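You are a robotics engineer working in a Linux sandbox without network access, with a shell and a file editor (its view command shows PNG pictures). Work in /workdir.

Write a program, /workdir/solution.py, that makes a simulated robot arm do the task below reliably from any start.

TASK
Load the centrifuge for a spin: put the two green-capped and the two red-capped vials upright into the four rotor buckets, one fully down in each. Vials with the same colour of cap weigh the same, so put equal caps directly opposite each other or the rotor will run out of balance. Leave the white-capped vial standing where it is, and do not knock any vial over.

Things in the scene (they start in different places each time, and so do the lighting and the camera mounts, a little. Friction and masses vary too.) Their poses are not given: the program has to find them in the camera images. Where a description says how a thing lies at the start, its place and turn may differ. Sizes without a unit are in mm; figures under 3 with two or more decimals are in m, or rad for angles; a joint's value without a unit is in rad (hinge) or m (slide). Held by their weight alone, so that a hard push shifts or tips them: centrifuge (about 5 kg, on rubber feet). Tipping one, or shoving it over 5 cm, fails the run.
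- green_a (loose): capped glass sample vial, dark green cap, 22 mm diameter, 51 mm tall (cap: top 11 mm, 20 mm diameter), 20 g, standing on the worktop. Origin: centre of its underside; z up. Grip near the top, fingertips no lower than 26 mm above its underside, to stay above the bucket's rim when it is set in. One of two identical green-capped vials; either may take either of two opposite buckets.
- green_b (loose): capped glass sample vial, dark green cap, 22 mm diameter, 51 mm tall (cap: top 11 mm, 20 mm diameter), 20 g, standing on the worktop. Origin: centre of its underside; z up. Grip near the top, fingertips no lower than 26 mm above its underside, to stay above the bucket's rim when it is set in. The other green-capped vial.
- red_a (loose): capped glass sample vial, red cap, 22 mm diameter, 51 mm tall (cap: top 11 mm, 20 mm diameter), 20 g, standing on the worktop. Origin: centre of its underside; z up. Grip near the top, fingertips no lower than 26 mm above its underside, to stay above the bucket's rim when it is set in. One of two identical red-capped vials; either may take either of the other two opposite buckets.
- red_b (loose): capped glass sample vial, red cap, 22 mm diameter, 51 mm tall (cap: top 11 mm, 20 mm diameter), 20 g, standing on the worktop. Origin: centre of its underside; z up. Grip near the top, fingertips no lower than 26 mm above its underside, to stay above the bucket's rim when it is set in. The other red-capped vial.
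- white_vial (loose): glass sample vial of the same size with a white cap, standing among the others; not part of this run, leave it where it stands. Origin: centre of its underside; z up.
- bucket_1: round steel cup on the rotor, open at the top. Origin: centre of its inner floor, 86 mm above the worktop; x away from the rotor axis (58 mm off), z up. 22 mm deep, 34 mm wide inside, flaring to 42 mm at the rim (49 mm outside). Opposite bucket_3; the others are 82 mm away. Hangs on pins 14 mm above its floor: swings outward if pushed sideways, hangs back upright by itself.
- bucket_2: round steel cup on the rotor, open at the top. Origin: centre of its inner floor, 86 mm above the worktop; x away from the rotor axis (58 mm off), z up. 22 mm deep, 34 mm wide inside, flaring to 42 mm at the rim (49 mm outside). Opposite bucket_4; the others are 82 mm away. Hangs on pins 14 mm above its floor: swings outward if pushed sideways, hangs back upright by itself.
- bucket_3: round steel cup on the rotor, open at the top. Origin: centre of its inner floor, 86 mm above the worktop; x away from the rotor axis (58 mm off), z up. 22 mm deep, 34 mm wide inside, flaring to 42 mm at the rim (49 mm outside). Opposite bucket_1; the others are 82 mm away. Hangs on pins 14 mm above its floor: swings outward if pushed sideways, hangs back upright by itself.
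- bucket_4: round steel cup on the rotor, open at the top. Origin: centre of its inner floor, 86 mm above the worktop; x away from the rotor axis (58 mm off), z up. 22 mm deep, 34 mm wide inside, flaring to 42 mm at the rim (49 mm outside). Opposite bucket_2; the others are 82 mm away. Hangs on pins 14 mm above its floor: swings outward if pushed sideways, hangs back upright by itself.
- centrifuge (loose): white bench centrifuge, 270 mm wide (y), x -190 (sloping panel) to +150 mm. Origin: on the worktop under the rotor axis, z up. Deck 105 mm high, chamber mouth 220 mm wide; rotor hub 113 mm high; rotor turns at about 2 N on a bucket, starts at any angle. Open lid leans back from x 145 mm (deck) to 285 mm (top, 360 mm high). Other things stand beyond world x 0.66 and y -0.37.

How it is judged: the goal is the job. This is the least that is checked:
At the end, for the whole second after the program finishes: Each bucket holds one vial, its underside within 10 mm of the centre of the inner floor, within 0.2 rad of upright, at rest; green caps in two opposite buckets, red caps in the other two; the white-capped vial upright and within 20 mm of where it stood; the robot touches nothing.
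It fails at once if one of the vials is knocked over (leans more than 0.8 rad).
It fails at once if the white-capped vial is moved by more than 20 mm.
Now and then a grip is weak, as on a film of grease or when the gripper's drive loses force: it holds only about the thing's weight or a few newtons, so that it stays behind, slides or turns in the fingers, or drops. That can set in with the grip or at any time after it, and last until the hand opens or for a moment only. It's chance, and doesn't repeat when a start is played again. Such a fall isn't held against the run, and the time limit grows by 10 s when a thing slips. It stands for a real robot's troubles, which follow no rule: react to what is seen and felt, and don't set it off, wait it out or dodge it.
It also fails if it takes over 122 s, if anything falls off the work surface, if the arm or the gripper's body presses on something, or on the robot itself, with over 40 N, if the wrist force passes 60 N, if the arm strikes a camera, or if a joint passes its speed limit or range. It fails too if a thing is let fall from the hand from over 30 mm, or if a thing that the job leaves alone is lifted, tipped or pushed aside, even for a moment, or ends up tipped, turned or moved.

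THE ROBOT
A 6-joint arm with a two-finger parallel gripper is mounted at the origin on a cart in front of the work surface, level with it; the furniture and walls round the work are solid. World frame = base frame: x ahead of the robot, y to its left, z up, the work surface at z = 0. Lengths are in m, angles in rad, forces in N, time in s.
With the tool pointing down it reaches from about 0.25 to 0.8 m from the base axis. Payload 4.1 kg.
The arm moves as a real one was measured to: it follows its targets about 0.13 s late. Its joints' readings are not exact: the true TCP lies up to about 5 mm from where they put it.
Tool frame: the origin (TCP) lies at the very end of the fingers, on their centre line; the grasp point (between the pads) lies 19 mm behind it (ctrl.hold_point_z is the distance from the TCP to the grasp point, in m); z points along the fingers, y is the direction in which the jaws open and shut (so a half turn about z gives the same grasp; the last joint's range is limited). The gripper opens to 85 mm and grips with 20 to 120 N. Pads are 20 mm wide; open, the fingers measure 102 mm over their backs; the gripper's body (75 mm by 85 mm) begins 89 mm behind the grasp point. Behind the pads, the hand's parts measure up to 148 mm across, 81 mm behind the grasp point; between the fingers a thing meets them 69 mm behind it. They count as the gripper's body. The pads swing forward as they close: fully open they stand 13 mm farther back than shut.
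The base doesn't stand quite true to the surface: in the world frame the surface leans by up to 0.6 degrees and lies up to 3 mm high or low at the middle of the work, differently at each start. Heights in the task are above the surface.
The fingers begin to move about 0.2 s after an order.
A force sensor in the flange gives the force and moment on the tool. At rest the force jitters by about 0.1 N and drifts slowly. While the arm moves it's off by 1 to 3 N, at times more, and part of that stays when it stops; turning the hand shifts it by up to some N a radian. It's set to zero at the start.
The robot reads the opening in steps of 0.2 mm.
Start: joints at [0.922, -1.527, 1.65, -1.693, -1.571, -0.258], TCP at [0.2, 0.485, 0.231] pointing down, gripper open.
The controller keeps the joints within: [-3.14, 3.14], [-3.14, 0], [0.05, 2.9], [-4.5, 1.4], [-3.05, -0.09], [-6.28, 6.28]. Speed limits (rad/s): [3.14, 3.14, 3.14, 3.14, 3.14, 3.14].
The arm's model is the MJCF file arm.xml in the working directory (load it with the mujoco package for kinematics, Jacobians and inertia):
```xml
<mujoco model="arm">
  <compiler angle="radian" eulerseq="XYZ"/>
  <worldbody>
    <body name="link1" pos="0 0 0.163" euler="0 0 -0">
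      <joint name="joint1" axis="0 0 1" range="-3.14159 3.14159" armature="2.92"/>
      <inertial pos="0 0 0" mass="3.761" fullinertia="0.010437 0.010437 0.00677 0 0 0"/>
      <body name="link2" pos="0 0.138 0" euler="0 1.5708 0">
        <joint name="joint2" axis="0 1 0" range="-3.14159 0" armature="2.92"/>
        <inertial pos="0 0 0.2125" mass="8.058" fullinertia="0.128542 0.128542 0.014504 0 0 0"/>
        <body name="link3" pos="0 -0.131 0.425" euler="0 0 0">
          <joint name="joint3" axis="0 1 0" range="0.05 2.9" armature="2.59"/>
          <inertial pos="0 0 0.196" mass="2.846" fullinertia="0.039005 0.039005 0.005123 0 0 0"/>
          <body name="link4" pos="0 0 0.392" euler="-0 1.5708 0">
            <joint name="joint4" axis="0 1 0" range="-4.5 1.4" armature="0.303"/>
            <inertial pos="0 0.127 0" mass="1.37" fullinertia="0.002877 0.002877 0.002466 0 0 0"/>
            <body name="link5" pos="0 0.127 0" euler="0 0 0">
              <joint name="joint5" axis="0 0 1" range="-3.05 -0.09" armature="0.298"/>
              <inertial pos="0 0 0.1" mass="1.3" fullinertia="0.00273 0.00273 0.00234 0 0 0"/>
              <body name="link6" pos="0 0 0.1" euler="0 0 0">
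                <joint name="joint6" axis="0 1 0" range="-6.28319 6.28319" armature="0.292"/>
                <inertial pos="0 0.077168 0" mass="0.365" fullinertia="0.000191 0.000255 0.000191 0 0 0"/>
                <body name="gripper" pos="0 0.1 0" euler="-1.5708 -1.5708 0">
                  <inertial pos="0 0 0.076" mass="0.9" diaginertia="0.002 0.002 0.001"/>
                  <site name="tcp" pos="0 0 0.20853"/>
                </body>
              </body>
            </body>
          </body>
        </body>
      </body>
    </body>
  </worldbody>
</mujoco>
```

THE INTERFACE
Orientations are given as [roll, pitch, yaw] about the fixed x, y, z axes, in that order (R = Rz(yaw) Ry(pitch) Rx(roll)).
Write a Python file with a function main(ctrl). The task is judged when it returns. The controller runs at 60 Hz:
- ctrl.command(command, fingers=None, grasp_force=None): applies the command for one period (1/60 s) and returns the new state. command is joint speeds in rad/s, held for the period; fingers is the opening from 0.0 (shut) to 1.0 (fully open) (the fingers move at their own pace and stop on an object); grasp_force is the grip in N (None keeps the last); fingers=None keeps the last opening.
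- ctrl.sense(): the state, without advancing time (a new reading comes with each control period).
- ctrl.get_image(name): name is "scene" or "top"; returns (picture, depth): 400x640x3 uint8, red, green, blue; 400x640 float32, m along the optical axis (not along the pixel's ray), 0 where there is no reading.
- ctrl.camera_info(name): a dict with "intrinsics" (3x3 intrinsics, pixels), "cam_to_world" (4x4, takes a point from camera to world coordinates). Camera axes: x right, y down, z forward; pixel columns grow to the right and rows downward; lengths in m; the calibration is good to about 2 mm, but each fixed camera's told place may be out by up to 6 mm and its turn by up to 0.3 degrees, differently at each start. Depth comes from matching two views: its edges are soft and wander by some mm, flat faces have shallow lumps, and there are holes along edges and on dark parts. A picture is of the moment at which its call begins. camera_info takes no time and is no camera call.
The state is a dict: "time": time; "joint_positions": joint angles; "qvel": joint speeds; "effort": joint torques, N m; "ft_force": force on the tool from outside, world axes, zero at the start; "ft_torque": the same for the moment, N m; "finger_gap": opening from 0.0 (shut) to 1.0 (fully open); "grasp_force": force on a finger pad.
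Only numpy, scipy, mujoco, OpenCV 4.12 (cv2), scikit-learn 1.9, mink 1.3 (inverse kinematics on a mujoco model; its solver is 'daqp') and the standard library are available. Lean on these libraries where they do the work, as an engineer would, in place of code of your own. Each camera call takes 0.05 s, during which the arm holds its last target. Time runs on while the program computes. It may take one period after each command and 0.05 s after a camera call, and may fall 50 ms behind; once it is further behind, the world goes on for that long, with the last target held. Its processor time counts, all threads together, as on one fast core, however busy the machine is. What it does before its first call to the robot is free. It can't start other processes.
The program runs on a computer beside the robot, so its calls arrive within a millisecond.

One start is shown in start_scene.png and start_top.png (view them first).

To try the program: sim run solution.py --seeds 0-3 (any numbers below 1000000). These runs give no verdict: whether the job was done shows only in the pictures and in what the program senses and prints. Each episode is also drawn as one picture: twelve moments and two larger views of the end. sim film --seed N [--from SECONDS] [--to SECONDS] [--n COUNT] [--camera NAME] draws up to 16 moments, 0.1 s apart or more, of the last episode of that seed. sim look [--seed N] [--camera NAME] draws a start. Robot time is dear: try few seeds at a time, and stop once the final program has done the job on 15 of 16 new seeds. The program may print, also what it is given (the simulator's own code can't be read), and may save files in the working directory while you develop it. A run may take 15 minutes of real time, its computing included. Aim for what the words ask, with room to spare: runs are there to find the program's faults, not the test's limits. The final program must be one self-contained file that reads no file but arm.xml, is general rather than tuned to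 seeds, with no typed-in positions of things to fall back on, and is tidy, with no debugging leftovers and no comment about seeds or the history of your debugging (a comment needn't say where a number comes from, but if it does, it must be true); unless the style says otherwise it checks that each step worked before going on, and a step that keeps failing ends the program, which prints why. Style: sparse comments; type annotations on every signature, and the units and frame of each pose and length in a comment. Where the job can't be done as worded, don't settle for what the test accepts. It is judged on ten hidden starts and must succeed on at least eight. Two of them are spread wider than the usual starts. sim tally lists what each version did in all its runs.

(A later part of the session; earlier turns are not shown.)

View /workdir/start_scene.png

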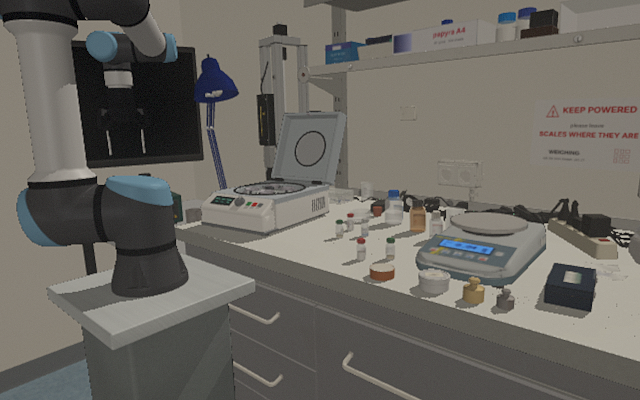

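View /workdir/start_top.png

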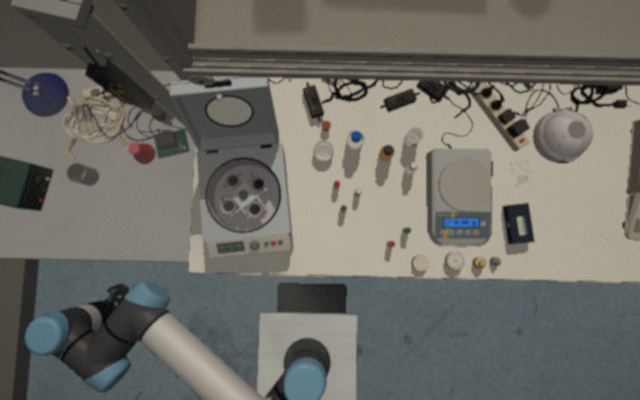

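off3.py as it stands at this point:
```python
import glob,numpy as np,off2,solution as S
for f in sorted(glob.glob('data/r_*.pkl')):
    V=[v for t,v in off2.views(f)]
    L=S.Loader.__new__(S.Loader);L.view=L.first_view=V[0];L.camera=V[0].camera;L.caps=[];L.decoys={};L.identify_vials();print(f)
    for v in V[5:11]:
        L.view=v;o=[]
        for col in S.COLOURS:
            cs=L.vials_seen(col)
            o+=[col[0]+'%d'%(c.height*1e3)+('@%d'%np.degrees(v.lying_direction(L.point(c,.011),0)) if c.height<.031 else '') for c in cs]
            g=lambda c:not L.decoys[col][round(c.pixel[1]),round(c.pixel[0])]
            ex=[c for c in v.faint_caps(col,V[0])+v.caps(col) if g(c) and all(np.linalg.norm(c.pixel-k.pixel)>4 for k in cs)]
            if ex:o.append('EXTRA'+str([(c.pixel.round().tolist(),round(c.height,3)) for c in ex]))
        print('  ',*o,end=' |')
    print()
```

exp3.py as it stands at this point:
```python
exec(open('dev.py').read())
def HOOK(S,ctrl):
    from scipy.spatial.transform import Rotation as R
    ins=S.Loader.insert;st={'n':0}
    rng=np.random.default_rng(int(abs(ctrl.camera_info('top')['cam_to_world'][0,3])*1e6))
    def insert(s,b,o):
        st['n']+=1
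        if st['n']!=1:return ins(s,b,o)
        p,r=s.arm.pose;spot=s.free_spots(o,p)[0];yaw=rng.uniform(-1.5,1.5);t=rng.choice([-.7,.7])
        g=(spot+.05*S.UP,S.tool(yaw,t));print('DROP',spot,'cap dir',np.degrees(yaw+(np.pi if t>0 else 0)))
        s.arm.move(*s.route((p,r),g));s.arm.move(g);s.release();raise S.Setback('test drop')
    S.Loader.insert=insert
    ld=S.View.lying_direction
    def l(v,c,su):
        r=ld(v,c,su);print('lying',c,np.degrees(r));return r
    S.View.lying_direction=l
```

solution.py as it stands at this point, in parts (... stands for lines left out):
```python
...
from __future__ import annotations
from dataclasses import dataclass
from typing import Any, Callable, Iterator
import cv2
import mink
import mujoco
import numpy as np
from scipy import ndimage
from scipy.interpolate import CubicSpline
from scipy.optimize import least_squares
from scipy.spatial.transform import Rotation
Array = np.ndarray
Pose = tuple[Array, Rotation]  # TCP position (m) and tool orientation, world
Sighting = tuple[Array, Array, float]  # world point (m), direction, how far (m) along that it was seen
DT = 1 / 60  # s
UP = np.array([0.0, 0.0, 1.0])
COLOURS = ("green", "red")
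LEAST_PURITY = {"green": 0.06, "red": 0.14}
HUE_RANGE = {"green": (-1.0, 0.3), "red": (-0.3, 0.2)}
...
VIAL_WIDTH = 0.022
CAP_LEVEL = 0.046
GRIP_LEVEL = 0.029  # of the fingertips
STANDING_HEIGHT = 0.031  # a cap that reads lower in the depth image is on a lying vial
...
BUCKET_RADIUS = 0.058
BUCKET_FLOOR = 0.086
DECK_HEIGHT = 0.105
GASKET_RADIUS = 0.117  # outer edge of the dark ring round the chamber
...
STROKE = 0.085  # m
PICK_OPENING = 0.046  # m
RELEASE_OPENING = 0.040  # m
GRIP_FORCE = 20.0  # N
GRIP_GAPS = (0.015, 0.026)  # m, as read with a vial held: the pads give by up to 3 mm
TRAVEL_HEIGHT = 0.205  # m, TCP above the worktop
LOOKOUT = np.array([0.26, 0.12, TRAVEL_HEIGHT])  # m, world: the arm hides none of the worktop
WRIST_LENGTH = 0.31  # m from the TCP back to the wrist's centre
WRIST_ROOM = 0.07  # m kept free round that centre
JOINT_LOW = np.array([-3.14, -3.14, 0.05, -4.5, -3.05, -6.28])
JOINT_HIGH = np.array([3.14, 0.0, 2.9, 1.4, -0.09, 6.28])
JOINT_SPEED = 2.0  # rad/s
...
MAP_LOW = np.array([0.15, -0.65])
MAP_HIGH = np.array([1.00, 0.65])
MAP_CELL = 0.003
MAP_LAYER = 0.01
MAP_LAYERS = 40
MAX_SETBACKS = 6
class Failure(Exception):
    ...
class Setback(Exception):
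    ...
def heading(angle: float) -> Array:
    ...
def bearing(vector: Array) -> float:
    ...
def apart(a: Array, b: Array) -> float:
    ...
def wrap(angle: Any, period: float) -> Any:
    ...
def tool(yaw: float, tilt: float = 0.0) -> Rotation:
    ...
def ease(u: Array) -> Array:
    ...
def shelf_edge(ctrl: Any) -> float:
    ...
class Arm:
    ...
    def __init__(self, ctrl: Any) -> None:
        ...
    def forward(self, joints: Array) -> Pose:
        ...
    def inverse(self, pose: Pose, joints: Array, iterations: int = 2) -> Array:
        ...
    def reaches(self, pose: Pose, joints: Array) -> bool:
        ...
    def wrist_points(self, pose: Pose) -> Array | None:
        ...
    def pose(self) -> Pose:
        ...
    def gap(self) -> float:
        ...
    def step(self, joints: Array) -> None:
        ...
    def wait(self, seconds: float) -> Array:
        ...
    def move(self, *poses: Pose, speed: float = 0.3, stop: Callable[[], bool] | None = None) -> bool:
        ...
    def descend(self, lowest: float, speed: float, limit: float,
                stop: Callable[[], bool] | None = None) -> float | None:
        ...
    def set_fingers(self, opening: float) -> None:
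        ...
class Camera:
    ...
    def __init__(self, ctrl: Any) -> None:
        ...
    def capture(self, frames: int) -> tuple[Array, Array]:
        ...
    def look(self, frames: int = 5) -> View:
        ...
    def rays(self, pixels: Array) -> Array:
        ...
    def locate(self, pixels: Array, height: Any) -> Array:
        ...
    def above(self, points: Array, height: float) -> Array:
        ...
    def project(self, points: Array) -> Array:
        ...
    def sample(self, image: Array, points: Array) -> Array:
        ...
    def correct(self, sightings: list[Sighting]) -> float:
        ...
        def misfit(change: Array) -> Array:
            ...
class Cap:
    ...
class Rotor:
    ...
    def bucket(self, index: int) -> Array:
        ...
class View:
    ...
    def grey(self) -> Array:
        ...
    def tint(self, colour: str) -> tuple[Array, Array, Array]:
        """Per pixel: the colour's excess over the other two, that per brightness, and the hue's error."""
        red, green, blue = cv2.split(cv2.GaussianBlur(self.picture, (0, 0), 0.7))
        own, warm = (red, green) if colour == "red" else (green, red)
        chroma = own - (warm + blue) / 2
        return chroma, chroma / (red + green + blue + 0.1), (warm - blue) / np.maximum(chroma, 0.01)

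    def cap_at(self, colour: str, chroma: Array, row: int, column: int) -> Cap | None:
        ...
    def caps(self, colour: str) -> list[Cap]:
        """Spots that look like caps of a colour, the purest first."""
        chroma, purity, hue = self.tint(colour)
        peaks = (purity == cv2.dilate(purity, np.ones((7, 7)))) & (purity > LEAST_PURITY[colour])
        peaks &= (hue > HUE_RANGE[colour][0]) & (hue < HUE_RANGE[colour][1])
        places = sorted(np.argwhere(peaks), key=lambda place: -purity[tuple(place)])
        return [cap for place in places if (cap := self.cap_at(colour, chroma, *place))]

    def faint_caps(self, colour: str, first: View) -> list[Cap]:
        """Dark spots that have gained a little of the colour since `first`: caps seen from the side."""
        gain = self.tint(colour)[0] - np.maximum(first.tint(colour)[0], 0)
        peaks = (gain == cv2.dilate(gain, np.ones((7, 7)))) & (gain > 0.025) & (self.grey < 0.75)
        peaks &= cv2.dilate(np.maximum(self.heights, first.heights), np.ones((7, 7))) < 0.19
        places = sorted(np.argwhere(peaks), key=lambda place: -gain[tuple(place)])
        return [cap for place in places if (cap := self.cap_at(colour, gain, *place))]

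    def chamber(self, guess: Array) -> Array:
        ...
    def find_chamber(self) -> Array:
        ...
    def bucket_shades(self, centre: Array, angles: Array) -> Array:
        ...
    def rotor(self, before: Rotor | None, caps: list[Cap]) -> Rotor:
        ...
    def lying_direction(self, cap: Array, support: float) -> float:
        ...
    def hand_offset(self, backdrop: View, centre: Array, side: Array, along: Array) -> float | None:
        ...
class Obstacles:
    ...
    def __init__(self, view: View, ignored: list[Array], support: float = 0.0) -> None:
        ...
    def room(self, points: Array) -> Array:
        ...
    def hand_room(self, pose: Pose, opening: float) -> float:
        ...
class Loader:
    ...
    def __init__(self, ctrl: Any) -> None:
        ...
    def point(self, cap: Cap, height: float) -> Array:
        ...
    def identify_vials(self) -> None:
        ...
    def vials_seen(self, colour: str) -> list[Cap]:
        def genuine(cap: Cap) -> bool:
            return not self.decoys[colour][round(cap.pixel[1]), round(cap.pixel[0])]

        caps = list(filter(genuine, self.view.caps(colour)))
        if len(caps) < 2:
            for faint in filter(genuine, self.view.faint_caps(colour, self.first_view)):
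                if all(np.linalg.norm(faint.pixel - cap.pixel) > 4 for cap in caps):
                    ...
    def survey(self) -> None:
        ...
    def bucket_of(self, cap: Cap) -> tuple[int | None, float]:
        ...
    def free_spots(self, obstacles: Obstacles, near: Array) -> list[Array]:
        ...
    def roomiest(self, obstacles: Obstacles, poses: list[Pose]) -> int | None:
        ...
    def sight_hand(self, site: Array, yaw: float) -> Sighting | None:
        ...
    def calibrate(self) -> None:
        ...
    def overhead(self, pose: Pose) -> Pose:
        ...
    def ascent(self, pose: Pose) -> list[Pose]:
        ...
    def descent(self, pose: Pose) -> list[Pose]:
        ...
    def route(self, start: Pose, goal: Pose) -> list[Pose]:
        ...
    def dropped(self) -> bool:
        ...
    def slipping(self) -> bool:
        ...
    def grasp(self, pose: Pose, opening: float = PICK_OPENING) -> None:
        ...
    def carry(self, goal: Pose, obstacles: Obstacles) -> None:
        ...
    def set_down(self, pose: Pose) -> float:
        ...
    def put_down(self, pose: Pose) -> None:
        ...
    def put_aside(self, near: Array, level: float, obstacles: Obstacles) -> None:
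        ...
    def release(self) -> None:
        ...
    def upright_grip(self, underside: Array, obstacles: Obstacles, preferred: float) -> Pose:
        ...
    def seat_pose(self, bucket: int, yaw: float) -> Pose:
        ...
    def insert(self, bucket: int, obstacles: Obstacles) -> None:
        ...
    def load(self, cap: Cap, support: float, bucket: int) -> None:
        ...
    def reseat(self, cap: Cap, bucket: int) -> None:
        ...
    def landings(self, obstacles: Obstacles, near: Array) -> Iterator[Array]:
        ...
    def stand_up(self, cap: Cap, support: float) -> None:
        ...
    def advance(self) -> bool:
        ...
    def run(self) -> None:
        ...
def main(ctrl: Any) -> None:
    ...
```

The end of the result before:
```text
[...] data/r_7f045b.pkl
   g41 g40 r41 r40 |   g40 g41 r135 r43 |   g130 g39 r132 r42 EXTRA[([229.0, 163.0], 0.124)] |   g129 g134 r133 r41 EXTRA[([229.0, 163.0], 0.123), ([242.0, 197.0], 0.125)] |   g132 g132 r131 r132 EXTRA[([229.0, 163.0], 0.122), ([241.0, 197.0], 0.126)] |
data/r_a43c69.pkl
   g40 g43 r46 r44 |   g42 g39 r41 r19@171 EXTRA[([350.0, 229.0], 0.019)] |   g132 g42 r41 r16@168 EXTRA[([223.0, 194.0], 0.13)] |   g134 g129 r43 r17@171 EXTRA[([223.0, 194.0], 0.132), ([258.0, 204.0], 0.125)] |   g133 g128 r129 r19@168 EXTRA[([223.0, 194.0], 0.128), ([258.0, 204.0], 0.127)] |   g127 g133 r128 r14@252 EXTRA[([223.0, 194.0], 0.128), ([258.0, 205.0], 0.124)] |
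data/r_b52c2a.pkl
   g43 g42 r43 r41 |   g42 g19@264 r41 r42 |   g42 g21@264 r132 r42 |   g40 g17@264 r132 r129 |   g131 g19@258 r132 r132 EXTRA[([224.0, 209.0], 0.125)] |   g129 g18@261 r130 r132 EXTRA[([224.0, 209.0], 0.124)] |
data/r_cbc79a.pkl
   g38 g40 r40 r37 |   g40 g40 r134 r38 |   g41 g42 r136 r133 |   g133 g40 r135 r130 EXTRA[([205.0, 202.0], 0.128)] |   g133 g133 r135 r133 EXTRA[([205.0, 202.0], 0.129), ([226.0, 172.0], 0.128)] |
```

```bash
cd /workdir; python - <<'E'
s=open('solution.py').read()
def rep(a,b):
    global s
    assert s.count(a)==1,a
    s=s.replace(a,b)
rep('''that per brightness, and the hue's error."""''','''that per brightness, and if the hue fits."""''')
rep("        return chroma, chroma / (red + green + blue + 0.1), (warm - blue) / np.maximum(chroma, 0.01)\n",
"""        hue, (coldest, warmest) = (warm - blue) / np.maximum(chroma, 0.01), HUE_RANGE[colour]
        return chroma, chroma / (red + green + blue + 0.1), (hue > coldest) & (hue < warmest)
""")
rep("""        chroma, purity, hue = self.tint(colour)
        peaks = (purity == cv2.dilate(purity, np.ones((7, 7)))) & (purity > LEAST_PURITY[colour])
        peaks &= (hue > HUE_RANGE[colour][0]) & (hue < HUE_RANGE[colour][1])
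""","""        chroma, purity, fits = self.tint(colour)
        peaks = fits & (purity == cv2.dilate(purity, np.ones((7, 7)))) & (purity > LEAST_PURITY[colour])
""")
rep("""        gain = self.tint(colour)[0] - np.maximum(first.tint(colour)[0], 0)
        peaks = (gain ==""","""        chroma, _, fits = self.tint(colour)
        gain = chroma - np.maximum(first.tint(colour)[0], 0)
        peaks = fits & (gain ==""")
rep("cap.pixel) > 4 for","cap.pixel) > 6 for")
open('solution.py','w').write(s)
E
python off3.py | grep -c EXTRA; python off3.py | grep -E "EXTRA|@"; sim run exp3.py --seeds 9-11
```

```text
0
   g43 g40 r36 r40 |   g42 g16@9 r39 r40 |   g40 g17@12 r132 r42 |   g130 g17@9 r132 r42 |   g131 g17@12 r130 r130 |   g129 g17@12 r131 r130 |
   g38 g42 r41 r36 |   g39 g12@189 r41 r36 |   g135 g12@189 r40 r36 |   g134 g12@183 r133 r42 |   g136 g13@186 r132 r132 |   g135 g14@186 r131 r133 |
   g40 g43 r46 r44 |   g42 g39 r41 r19@171 |   g132 g42 r41 r16@168 |   g134 g129 r43 r17@171 |   g133 g128 r129 r19@168 |   g127 g133 r128 r14@252 |
   g43 g42 r43 r41 |   g42 g19@264 r41 r42 |   g42 g21@264 r132 r42 |   g40 g17@264 r132 r129 |   g131 g19@258 r132 r132 |   g129 g18@261 r130 r132 |
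seed 9: ran (90.56 s, 0.72 s of it while the program computed)
  peaks (forces smoothed over 0.04 s; joint_speed as a share of its limit): {'wrist_N': 7.93, 'joint_speed': 0.62}
  printed:
    tag 65d058
    calib [2.7, -6.1, -7.9, 1.2] misfit 0.2 [-7.3505 -3.268   1.733 ]
    12.4 level 1.4
    14.7 survey ang 38.0 gh43 gh43 rh36 rh42
    18.8 grasp [ 0.5181 -0.0157  0.0304] gap 19.5 F 22.1 | DROP [ 0.43   -0.06    0.0018] cap dir 16.06180781249379
    22.1 s: test drop
    24.0 survey ang 38.0 gh41 gh12 rh41 rh42
    27.9 grasp [ 0.5227 -0.0939  0.0307] gap 19.3 F 21.8 | 33.3 down 1.8 gap 19.3
    36.1 survey ang 38.0 gh42 gh15 r1:1.5 rh42
    40.1 grasp [ 0.4729 -0.1992  0.0313] gap 19.5 F 22.1 | 46.0 down 2.0 gap 19.5
    48.8 survey ang 38.0 g0:1.6 gh16 r1:1.4 rh41
    52.9 grasp [ 0.4599 -0.2675  0.0316] gap 19.5 F 22.3 | 58.8 down 1.5 gap 19.5
    61.6 survey ang 38.0 g0:1.6 gh16 r1:1.5 r3:1.3
    lying [ 0.4621 -0.0494  0.0127] 14.999999999999998
    65.5 grasp [ 0.4408 -0.0551  0.0095] gap 20.0 F 21.5 | 72.3 down -1.7 gap 20.0
    77.3 survey ang 38.0 g0:1.6 gh39 r1:1.5 r3:1.3
    81.2 grasp [ 0.4565 -0.141   0.0311] gap 19.3 F 22.0 | 86.5 down 1.6 gap 19.3
    89.2 survey ang 38.0 g2:1.3 g0:1.5 r3:1.3 r1:1.4
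    Done: four vials seated, equal caps opposite each other.
    weak at []
seed 10: ran (91.72 s, 0.72 s of it while the program computed)
  peaks (forces smoothed over 0.04 s; joint_speed as a share of its limit): {'wrist_N': 9.89, 'joint_speed': 0.63}
  printed:
    tag 66f2d7
    calib [-1.2, -2.1, -3.0, -2.3] misfit 0.2 [-0.9998 -2.801   2.7969]
    12.3 level 4.3
    14.5 survey ang -9.8 gh38 gh43 rh42 rh37
    18.3 grasp [ 0.4507 -0.0728  0.0331] gap 19.3 F 22.0 | DROP [ 0.4    -0.14    0.0039] cap dir 182.79246727425377
    21.4 s: test drop
    23.8 survey ang -9.8 gh38 gh12 rh40 rh37
    28.0 grasp [ 0.6239 -0.1794  0.0313] gap 19.5 F 22.4 | 33.8 down 0.0 gap 19.5
    36.6 survey ang -9.8 g1:0.7 gh14 rh40 rh38
    41.2 grasp [ 0.5117 -0.1971  0.0319] gap 19.5 F 22.1 | 46.8 down 0.2 gap 19.5
    49.8 survey ang -9.8 g1:0.7 gh14 r2:1.6 rh42
    55.0 grasp [ 0.3096 -0.294   0.0325] gap 19.5 F 22.2 | 61.2 down 1.3 gap 19.5
    64.2 survey ang -9.8 g1:0.7 gh16 r0:1.6 r2:1.6
    lying [ 0.3685 -0.1913  0.0148] 189.0
    68.4 grasp [ 0.3902 -0.1879  0.0115] gap 19.9 F 21.8 | 74.5 down 2.0 gap 19.9
    77.8 survey ang -9.8 g1:0.7 gh41 r0:1.5 r2:1.5
    81.9 grasp [ 0.4211 -0.2689  0.0319] gap 19.5 F 22.2 | 87.6 down 0.6 gap 19.5
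    90.4 survey ang -9.8 g3:0.5 g1:0.7 r0:1.5 r2:1.5
    Done: four vials seated, equal caps opposite each other.
    weak at []
seed 11: ran (96.94 s, 0.72 s of it while the program computed)
  peaks (forces smoothed over 0.04 s; joint_speed as a share of its limit): {'wrist_N': 6.25, 'joint_speed': 0.63}
  printed:
    tag b52c2a
    calib [-5.0, 3.9, 4.3, -3.8] misfit 0.1 [ 6.6435 -0.1161  0.5896]
    13.3 level 0.2
    15.6 survey ang 22.8 gh43 gh43 rh44 rh42
    19.6 grasp [ 0.4772 -0.1894  0.03  ] gap 19.3 F 21.6 | DROP [ 0.48   -0.29    0.0014] cap dir 250.43385556160194
    23.4 s: test drop
    27.1 survey ang 22.8 gh42 gh17 rh41 rh42
    31.1 grasp [ 0.3634 -0.2324  0.0298] gap 19.3 F 21.7 | 37.4 down 2.3 gap 19.3
    40.0 survey ang 22.8 gh43 gh17 r1:0.8 rh42
    44.1 grasp [ 0.404  -0.3209  0.0303] gap 19.3 F 21.7 | 50.4 down 1.6 gap 19.3
    53.0 survey ang 22.8 gh42 gh17 r1:0.8 r3:1.2
    57.3 grasp [ 0.5471 -0.3362  0.0308] gap 19.3 F 22.1 | 63.6 down 1.2 gap 19.3
    66.7 survey ang 22.8 g0:3.3 gh17 r1:0.8 r3:1.2
    lying [ 0.4283 -0.3256  0.0124] 261.0
    72.1 grasp [ 0.4317 -0.3039  0.0091] gap 20.0 F 21.6 | 78.5 down -0.1 gap 20.0
    81.9 survey ang 22.8 g0:3.3 gh39 r1:0.8 r3:1.3
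    86.0 grasp [ 0.518  -0.297   0.0305] gap 19.3 F 21.8 | 92.5 down 0.6 gap 19.3
    95.6 survey ang 22.8 g2:1.9 g0:3.2 r3:1.2 r1:0.8
    Done: four vials seated, equal caps opposite each other.
    weak at []
seed 9 drawn, picture: /workdir/pics/film_28_9.png
seed 10 drawn, picture: /workdir/pics/film_28_10.png
seed 11 drawn, picture: /workdir/pics/film_28_11.png
3 run
```

```bash
cd /workdir; sim film --seed 9 --from 64 --to 77 --n 12; cat solution.py | sed -n '/^class Loader/,$p'
```

```text
picture: /workdir/pics/part_2_9.png
class Loader:
    """Looks, does the next thing that the picture calls for, and looks again."""

    def __init__(self, ctrl: Any) -> None:
        self.arm = Arm(ctrl)
        self.camera = Camera(ctrl)
        self.wrist_limit = shelf_edge(ctrl) - WRIST_ROOM  # m, world x
        self.first_view = self.view = self.camera.look()
        self.caps: list[Cap] = []
        self.decoys: dict[str, Array] = {}  # pixels that have a cap's colour without being one
        self.grip_gap = VIAL_WIDTH  # m, measured when the fingers last closed
        self.faltered = False
        self.rotor = self.view.rotor(None, [])

    # Looking

    def point(self, cap: Cap, height: float) -> Array:
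        return self.camera.locate(cap.pixel, height)

    def identify_vials(self) -> None:
        """Tell the four standing vials from other coloured spots, which are ignored from then on."""
        for colour in COLOURS:
            vials = [cap for cap in self.view.caps(colour) if 0.025 < cap.height < 0.06][:2]
            if len(vials) < 2:
                raise Failure(f"found {len(vials)} {colour}-capped vials instead of two")
            self.caps += vials
            tinted = ndimage.binary_dilation(self.view.tint(colour)[1] > 0.7 * LEAST_PURITY[colour])
            for cap in vials:
                tinted &= np.linalg.norm(self.camera.pixels - cap.pixel, axis=-1) > 7
            self.decoys[colour] = tinted

    def vials_seen(self, colour: str) -> list[Cap]:
        def genuine(cap: Cap) -> bool:
            return not self.decoys[colour][round(cap.pixel[1]), round(cap.pixel[0])]

        caps = list(filter(genuine, self.view.caps(colour)))
        if len(caps) < 2:
            for faint in filter(genuine, self.view.faint_caps(colour, self.first_view)):
                if all(np.linalg.norm(faint.pixel - cap.pixel) > 6 for cap in caps):
                    caps.append(faint)
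        return caps[:2]

    def survey(self) -> None:
        self.arm.move(*self.route(self.arm.pose, (LOOKOUT, tool(0.0))), speed=0.35)
        self.arm.opening = PICK_OPENING
        self.arm.wait(0.2)
        self.view = self.camera.look()
        self.caps = [cap for colour in COLOURS for cap in self.vials_seen(colour)]
        self.rotor = self.view.rotor(self.rotor, self.caps)

    def bucket_of(self, cap: Cap) -> tuple[int | None, float]:
        """The bucket a vial is in, if any, and how far (m) its cap is from that bucket's axis."""
        point = self.point(cap, BUCKET_FLOOR + CAP_LEVEL)
        offset, index = min((apart(point, self.rotor.bucket(i)), i) for i in range(4))
        return (index if offset < 0.03 and cap.height > DECK_HEIGHT else None), offset

    def free_spots(self, obstacles: Obstacles, near: Array) -> list[Array]:
        """Points (m, world) of bare worktop, the roomiest and nearest first."""
        grid = self.camera.above(np.mgrid[0.38:0.62:0.01, -0.35:0.35:0.01, 0:1].reshape(3, -1).T, 0.0)
        plain = cv2.morphologyEx(self.view.grey, cv2.MORPH_GRADIENT, np.ones((3, 3))) < 0.09
        plain &= np.abs(self.view.heights) < 0.012
        margin = cv2.distanceTransform(plain.astype(np.uint8), cv2.DIST_L2, 5) * MAP_CELL
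        room = np.minimum.reduce([obstacles.room(grid), obstacles.room(grid + 0.1 * UP) - 0.04,
                                  self.camera.sample(margin, grid[None])[0] + 0.01])
        score = np.minimum(room, 0.07) - 0.05 * np.linalg.norm(grid[:, :2] - near[:2], axis=1)
        spots = [grid[i] for i in np.argsort(-score) if room[i] > 0.03]
        if not spots:
            raise Failure("there is no bare patch of worktop")
        return spots

    def roomiest(self, obstacles: Obstacles, poses: list[Pose]) -> int | None:
        """Index of the reachable pose with most room; of those with plenty, the first."""
        rooms = np.minimum([obstacles.hand_room(pose, PICK_OPENING) for pose in poses], 0.024)
        for i in np.argsort(-rooms, kind="stable"):
            if rooms[i] < 0.004:
                break
            wrist = self.arm.wrist_points(poses[i])
            if wrist is None or wrist[:, 0].max() > self.wrist_limit + 0.08:
                continue
            if obstacles.room(wrist - 0.06 * UP).min() > 0.05:
                return int(i)
        return None

    # Calibration

    def sight_hand(self, site: Array, yaw: float) -> Sighting | None:
        """Show the hand's flat side to the camera with its linkage at `site` (m, world)."""
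        ray = (site - self.camera.place) / np.linalg.norm(site - self.camera.place)
        side = np.cross(ray, heading(yaw))
        side /= np.linalg.norm(side)
        along = np.cross(side, ray)
        fingers = np.cos(0.8) * ray + np.sin(0.8) * along
        turn = Rotation.from_matrix(np.column_stack([np.cross(side, fingers), side, fingers]))
        self.arm.move((site + 0.1 * fingers, turn), speed=0.35)
        self.arm.wait(0.35)
        place, turn = self.arm.pose
        centre = place - 0.1 * turn.apply(UP)
        offset = self.camera.look(2).hand_offset(self.view, centre, side, along)
        return None if offset is None else (centre, side, offset)

    def calibrate(self) -> None:
        """Match the camera to the arm over the centrifuge and over the vials, then feel for the worktop."""
        vials = np.mean([self.point(cap, CAP_LEVEL) for cap in self.caps], axis=0)
        sites = [self.camera.above(point, 0.24) for point in (self.rotor.centre - 0.04 * heading(0.0), vials)]
        sightings = []
        for site, yaw in ((sites[0], 0.8), (sites[0], -0.6), (sites[1], -0.8), (sites[1], 0.6)):
            sighting = self.sight_hand(site, yaw) or self.sight_hand(site - 0.06 * heading(yaw), yaw)
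            if sighting is None:
                raise Failure("the top camera cannot make out the hand")
            sightings.append(sighting)
        if self.camera.correct(sightings) > 0.003:
            raise Failure("the sightings of the hand do not agree with each other")

        obstacles = Obstacles(self.view, [])
        spot = self.free_spots(obstacles, (vials + self.rotor.centre) / 2)[0]
        turn = max((tool(yaw) for yaw in (0.0, 0.8, -0.8, 1.5)),
                   key=lambda turn: min(obstacles.hand_room((spot, turn), 0.0), 0.04))
        self.arm.opening = 0.0
        self.arm.move((spot + 0.16 * UP, turn))
        self.arm.move((spot + 0.013 * UP, turn), speed=0.15)
        self.arm.wait(0.1)
        contact = self.arm.descend(spot[2] - 0.014, 0.006, 3.0)
        if contact is None:
            raise Failure("the worktop was not felt where it was seen")
        self.camera.level += contact - spot[2]

    # Handling

    def overhead(self, pose: Pose) -> Pose:
        """The pose raised to travel height, the hand leaning back if the shelf is in the wrist's way."""
        place = self.camera.above(pose[0], TRAVEL_HEIGHT)
        back = -pose[1].apply(UP)
        excess = max(0.0, place[0] + WRIST_LENGTH * back[0] - self.wrist_limit)
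        return place, Rotation.from_euler("y", -excess / (WRIST_LENGTH * back[2])) * pose[1]

    def ascent(self, pose: Pose) -> list[Pose]:
        """Poses from `pose` straight up to travel height; any leaning waits until the hand is free."""
        top = self.overhead(pose)
        if (top[1] * pose[1].inv()).magnitude() > 0.005 and top[0][2] - pose[0][2] > 0.07:
            return [(pose[0] + 0.045 * UP, pose[1]), top]
        return [top]

    def descent(self, pose: Pose) -> list[Pose]:
        """Poses from where the hand is, over `pose`, down to it."""
        return [via for via in self.ascent(pose)[:-1] if via[0][2] < self.arm.pose[0][2]] + [pose]

    def route(self, start: Pose, goal: Pose) -> list[Pose]:
        """Poses from `start` up and across to over `goal`, passing in front of the open lid."""
        poses = [*self.ascent(start), self.overhead(goal)]
        side = self.rotor.centre[1] - 0.22  # m, world y: the hand is clear of the centrifuge
        a, b = poses[-2][0], poses[-1][0]
        if (a[1] - side) * (b[1] - side) < 0:
            share = (side - a[1]) / (b[1] - a[1])
            via = a + share * (b - a)
            if via[0] > self.rotor.centre[0] + 0.07:
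                via[0] = self.rotor.centre[0] + 0.05
                turn = Rotation.from_rotvec(share * (goal[1] * start[1].inv()).as_rotvec()) * start[1]
                poses.insert(-1, self.overhead((via, turn)))
        return poses

    def dropped(self) -> bool:
        return self.arm.gap < GRIP_GAPS[0]

    def slipping(self) -> bool:
        """Whether this grip has faltered: lost its force, or narrowed as the vial slid towards its cap."""
        weak = self.arm.state["grasp_force"] < GRIP_FORCE / 2
        self.faltered = self.faltered or weak or self.arm.gap < self.grip_gap - 0.0009
        return self.faltered

    def grasp(self, pose: Pose, opening: float = PICK_OPENING) -> None:
        place, turn = pose
        self.arm.opening = opening
        self.arm.move(*self.route(self.arm.pose, pose)[1:], speed=0.35)
        self.arm.move(*self.descent((place + 0.028 * UP, turn)), speed=0.2)
        if self.arm.descend(place[2], 0.03, 5.0) is not None:
            raise Setback("the fingers met something on the way down")
        self.arm.set_fingers(0.0)
        self.grip_gap, self.faltered = self.arm.gap, False
        if not GRIP_GAPS[0] < self.grip_gap < GRIP_GAPS[1]:
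            self.arm.set_fingers(opening)
            raise Setback(f"the fingers closed to {self.grip_gap * 1000:.1f} mm, not on a vial")
        if self.slipping():
            self.arm.set_fingers(opening)
            raise Setback("the grip is weak")

    def carry(self, goal: Pose, obstacles: Obstacles) -> None:
        """Lift the vial and take it over `goal`; if the grip falters, put it down at the nearest safe place."""
        start = self.arm.pose
        lifted = (start[0] + 0.012 * UP, start[1])
        if (self.arm.move(lifted, speed=0.04, stop=self.slipping)
                and self.arm.move(*self.route(lifted, goal), speed=0.25, stop=self.slipping)):
            return
        here = self.arm.forward(self.arm.target)
        if self.dropped():
            raise Setback("the vial slipped out of the fingers")
        if apart(here[0], start[0]) < 0.02:
            self.put_down(start)
        elif apart(here[0], goal[0]) > 0.18 and start[1].apply(UP)[2] < -0.99:
            self.put_aside(here[0], start[0][2] - self.camera.above(start[0], 0.0)[2], obstacles)
        else:
            self.arm.move(*self.route(here, goal), speed=0.25, stop=self.dropped)
            return
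        raise Setback("the grip faltered")

    def set_down(self, pose: Pose) -> float:
        """Lower the vial until it is felt to stand; returns how far (m) above `pose` that was."""
        place, turn = pose
        slack = 0.022 if self.slipping() else 0.01  # m that it may stand sooner than expected
        near = np.r_[place[:2], min(place[2] + slack + 0.02, self.arm.pose[0][2])]
        self.arm.move(*self.descent((near, turn)), speed=0.15, stop=self.dropped)
        self.arm.descend(place[2] + slack, 0.025, 4.0, self.dropped)
        self.arm.descend(place[2] - 0.004, 0.009, 2.5, self.dropped)
        if self.dropped():
            raise Setback("the vial slipped out of the fingers")
        return float(self.arm.pose[0][2] - place[2])

    def put_down(self, pose: Pose) -> None:
        self.set_down(pose)
        self.release()

    def put_aside(self, near: Array, level: float, obstacles: Obstacles) -> None:
        """Put a vial held from above on a free spot near a world point (m), the TCP at the height `level` (m)."""
        here = self.arm.forward(self.arm.target)
        yaw = bearing(here[1].apply(heading(0.0)))
        poses = [(spot + level * UP, tool(yaw + turn)) for spot in self.landings(obstacles, near)
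                 for turn in (0.0, 0.7, -0.7)]
        pose = poses[self.roomiest(obstacles, poses) or 0]
        self.arm.move(*self.route(here, pose), speed=0.25, stop=self.dropped)
        self.put_down(pose)

    def release(self) -> None:
        self.arm.set_fingers(RELEASE_OPENING)
        place, turn = self.arm.pose
        self.arm.move((place - 0.035 * turn.apply(UP), turn), speed=0.1)

    def upright_grip(self, underside: Array, obstacles: Obstacles, preferred: float) -> Pose:
        """A grip from above on a vial standing at `underside` (m, world), near a preferred yaw (rad)."""
        yaws = sorted(np.radians(np.arange(-90, 90, 7.5)), key=lambda yaw: abs(wrap(yaw - preferred, np.pi)))
        poses = [(underside + GRIP_LEVEL * UP, tool(yaw)) for yaw in yaws]
        choice = self.roomiest(obstacles, poses)
        if choice is None:
            raise Setback("there is no room for the fingers round a vial")
        return poses[choice]

    def seat_pose(self, bucket: int, yaw: float) -> Pose:
        """The jaws lie along the way the bucket swings, since they centre the vial best that way."""
        across = self.rotor.angle + (bucket + 1) * np.pi / 2
        place = self.camera.above(self.rotor.bucket(bucket), BUCKET_FLOOR + GRIP_LEVEL)
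        return place, tool(yaw + wrap(across - yaw, np.pi))

    def insert(self, bucket: int, obstacles: Obstacles) -> None:
        """Take the gripped vial into a bucket; if it does not go down, stand it on the worktop again."""
        seat = self.seat_pose(bucket, bearing(self.arm.pose[1].apply(heading(0.0))))
        self.carry(seat, obstacles)
        short = self.set_down(seat)
        if short > (0.018 if self.slipping() else 0.012):
            self.faltered = True
            self.put_aside(seat[0], GRIP_LEVEL, obstacles)
            raise Setback(f"the vial stopped {short * 1000:.0f} mm above the bucket's floor")
        self.release()

    def load(self, cap: Cap, support: float, bucket: int) -> None:
        """Move a vial that stands at the height `support` (m) into a bucket."""
        top = self.point(cap, support + CAP_LEVEL)
        obstacles = Obstacles(self.view, [top])
        preferred = self.rotor.angle + (bucket + 1) * np.pi / 2
        self.grasp(self.upright_grip(top - CAP_LEVEL * UP, obstacles, preferred))
        self.insert(bucket, obstacles)

    def reseat(self, cap: Cap, bucket: int) -> None:
        """Straighten a vial that leans in its bucket by closing the jaws along its lean."""
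        axis = self.camera.above(self.rotor.bucket(bucket), BUCKET_FLOOR + GRIP_LEVEL + 0.003)
        lean = self.point(cap, BUCKET_FLOOR + CAP_LEVEL) - axis
        self.grasp((axis, tool(wrap(bearing(lean) + np.pi / 2, np.pi))), STROKE)
        self.release()

    def landings(self, obstacles: Obstacles, near: Array) -> Iterator[Array]:
        """A few well separated free spots (m, world)."""
        given: list[Array] = []
        for spot in self.free_spots(obstacles, near):
            if len(given) < 4 and all(apart(spot, other) > 0.04 for other in given):
                given.append(spot)
                yield spot

    def stand_up(self, cap: Cap, support: float) -> None:
        """Grip a lying vial with the hand slanted, and stand it on the worktop.

        With no room for that, the vial is first moved into the open, still lying.
        """
        top = self.point(cap, support + VIAL_WIDTH / 2)
        direction = self.view.lying_direction(top, support)
        axis = heading(direction)
        body = [top - length * axis for length in (0.0, 0.02, 0.038)]
        obstacles = Obstacles(self.view, body)
        around = Obstacles(self.view, body, support) if support else obstacles
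        level = 0.024  # m from the vial's underside to the TCP, along it
        middle = self.camera.above(top - (CAP_LEVEL - level) * axis, support)
        yaw = wrap(direction, np.pi)
        sign = -np.sign(axis @ heading(yaw))  # of the tilt that puts the hand on the cap's side
        tilts = (0.8, 0.65, 0.5)
        grips = [(middle + (0.003 + 0.01 * np.sin(tilt)) * UP, tool(yaw, sign * tilt)) for tilt in tilts]
        choice = self.roomiest(around, grips)
        if choice is not None:
            grip, lean = grips[choice], sign * (tilts[choice] - np.pi / 2)
            yaws = sorted(np.radians(np.arange(-180, 180, 20)), key=lambda other: abs(other - yaw))
            goals = [(spot + level * UP, tool(other, lean)) for spot in self.landings(obstacles, middle)
                     for other in yaws if abs(other - yaw) < 2.0]
        else:
            grip = (middle + 0.004 * UP, tool(yaw))
            if self.roomiest(around, [grip]) is None:
                raise Failure(f"a {cap.colour}-capped vial has fallen where the fingers cannot get at it")
            goals = [(spot + 0.004 * UP, tool(other)) for spot in self.landings(obstacles, middle)
                     for other in (1.2, -1.2, 0.6, -0.6)]
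        choice = self.roomiest(obstacles, goals)
        if choice is None:
            raise Failure("there is no room to set down a fallen vial")
        self.grasp(grip)
        self.carry(goals[choice], obstacles)
        self.put_down(goals[choice])

    # Deciding

    def advance(self) -> bool:
        """Do the next step that the last look calls for; False if the rotor is loaded."""
        contents: dict[int, str] = {}
        loose, leaning = [], []
        for cap in self.caps:
            bucket, offset = self.bucket_of(cap)
            if bucket is None:
                loose.append(cap)
                continue
            contents[bucket] = cap.colour
            if offset > 0.008:
                leaning.append((cap, bucket))
        if leaning:
            self.reseat(*leaning[0])
            return True
        if len(contents) == 4:
            if not contents[0] == contents[2] != contents[1] == contents[3]:
                raise Failure("the rotor is full but out of balance")
            return False
        if not loose:
            raise Setback("a vial is not to be seen")

        cap = min(loose, key=lambda cap: (not STANDING_HEIGHT < cap.height < 0.06,
                                          apart(self.point(cap, cap.height), self.rotor.centre)))
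        on_centrifuge = cap.height > 0.1
        support = DECK_HEIGHT if on_centrifuge else 0.0
        if not on_centrifuge and apart(self.point(cap, cap.height), self.rotor.centre) < GASKET_RADIUS:
            raise Failure(f"a {cap.colour}-capped vial has fallen into the chamber, out of the fingers' reach")
        if cap.height - support < STANDING_HEIGHT:
            self.stand_up(cap, support)
            return True
        allowed = [i for i in range(4) if i not in contents and all(
            (colour == cap.colour) == ((i - other) % 2 == 0) for other, colour in contents.items())]
        if not allowed:
            raise Failure(f"no bucket is left in which a {cap.colour}-capped vial would balance the rotor")
        self.load(cap, support, max(allowed, key=lambda i: self.rotor.bucket(i)[1]))
        return True

    def run(self) -> None:
        self.identify_vials()
        self.calibrate()
        setbacks = 0
        for _ in range(8 + MAX_SETBACKS):
            try:
                self.survey()
                if not self.advance():
                    return
            except Setback as setback:
                print(f"{self.arm.state['time']:.1f} s: {setback}")
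                setbacks += 1
                if setbacks == MAX_SETBACKS:
                    raise Failure(f"too many setbacks, the last: {setback}") from setback
        raise Failure("the vials do not stay seated")


def main(ctrl: Any) -> None:
    try:
        Loader(ctrl).run()
    except (Failure, Setback) as reason:
        print(f"Stopped: {reason}")
    else:
        print("Done: four vials seated, equal caps opposite each other.")
```

View /workdir/pics/part_2_9.png

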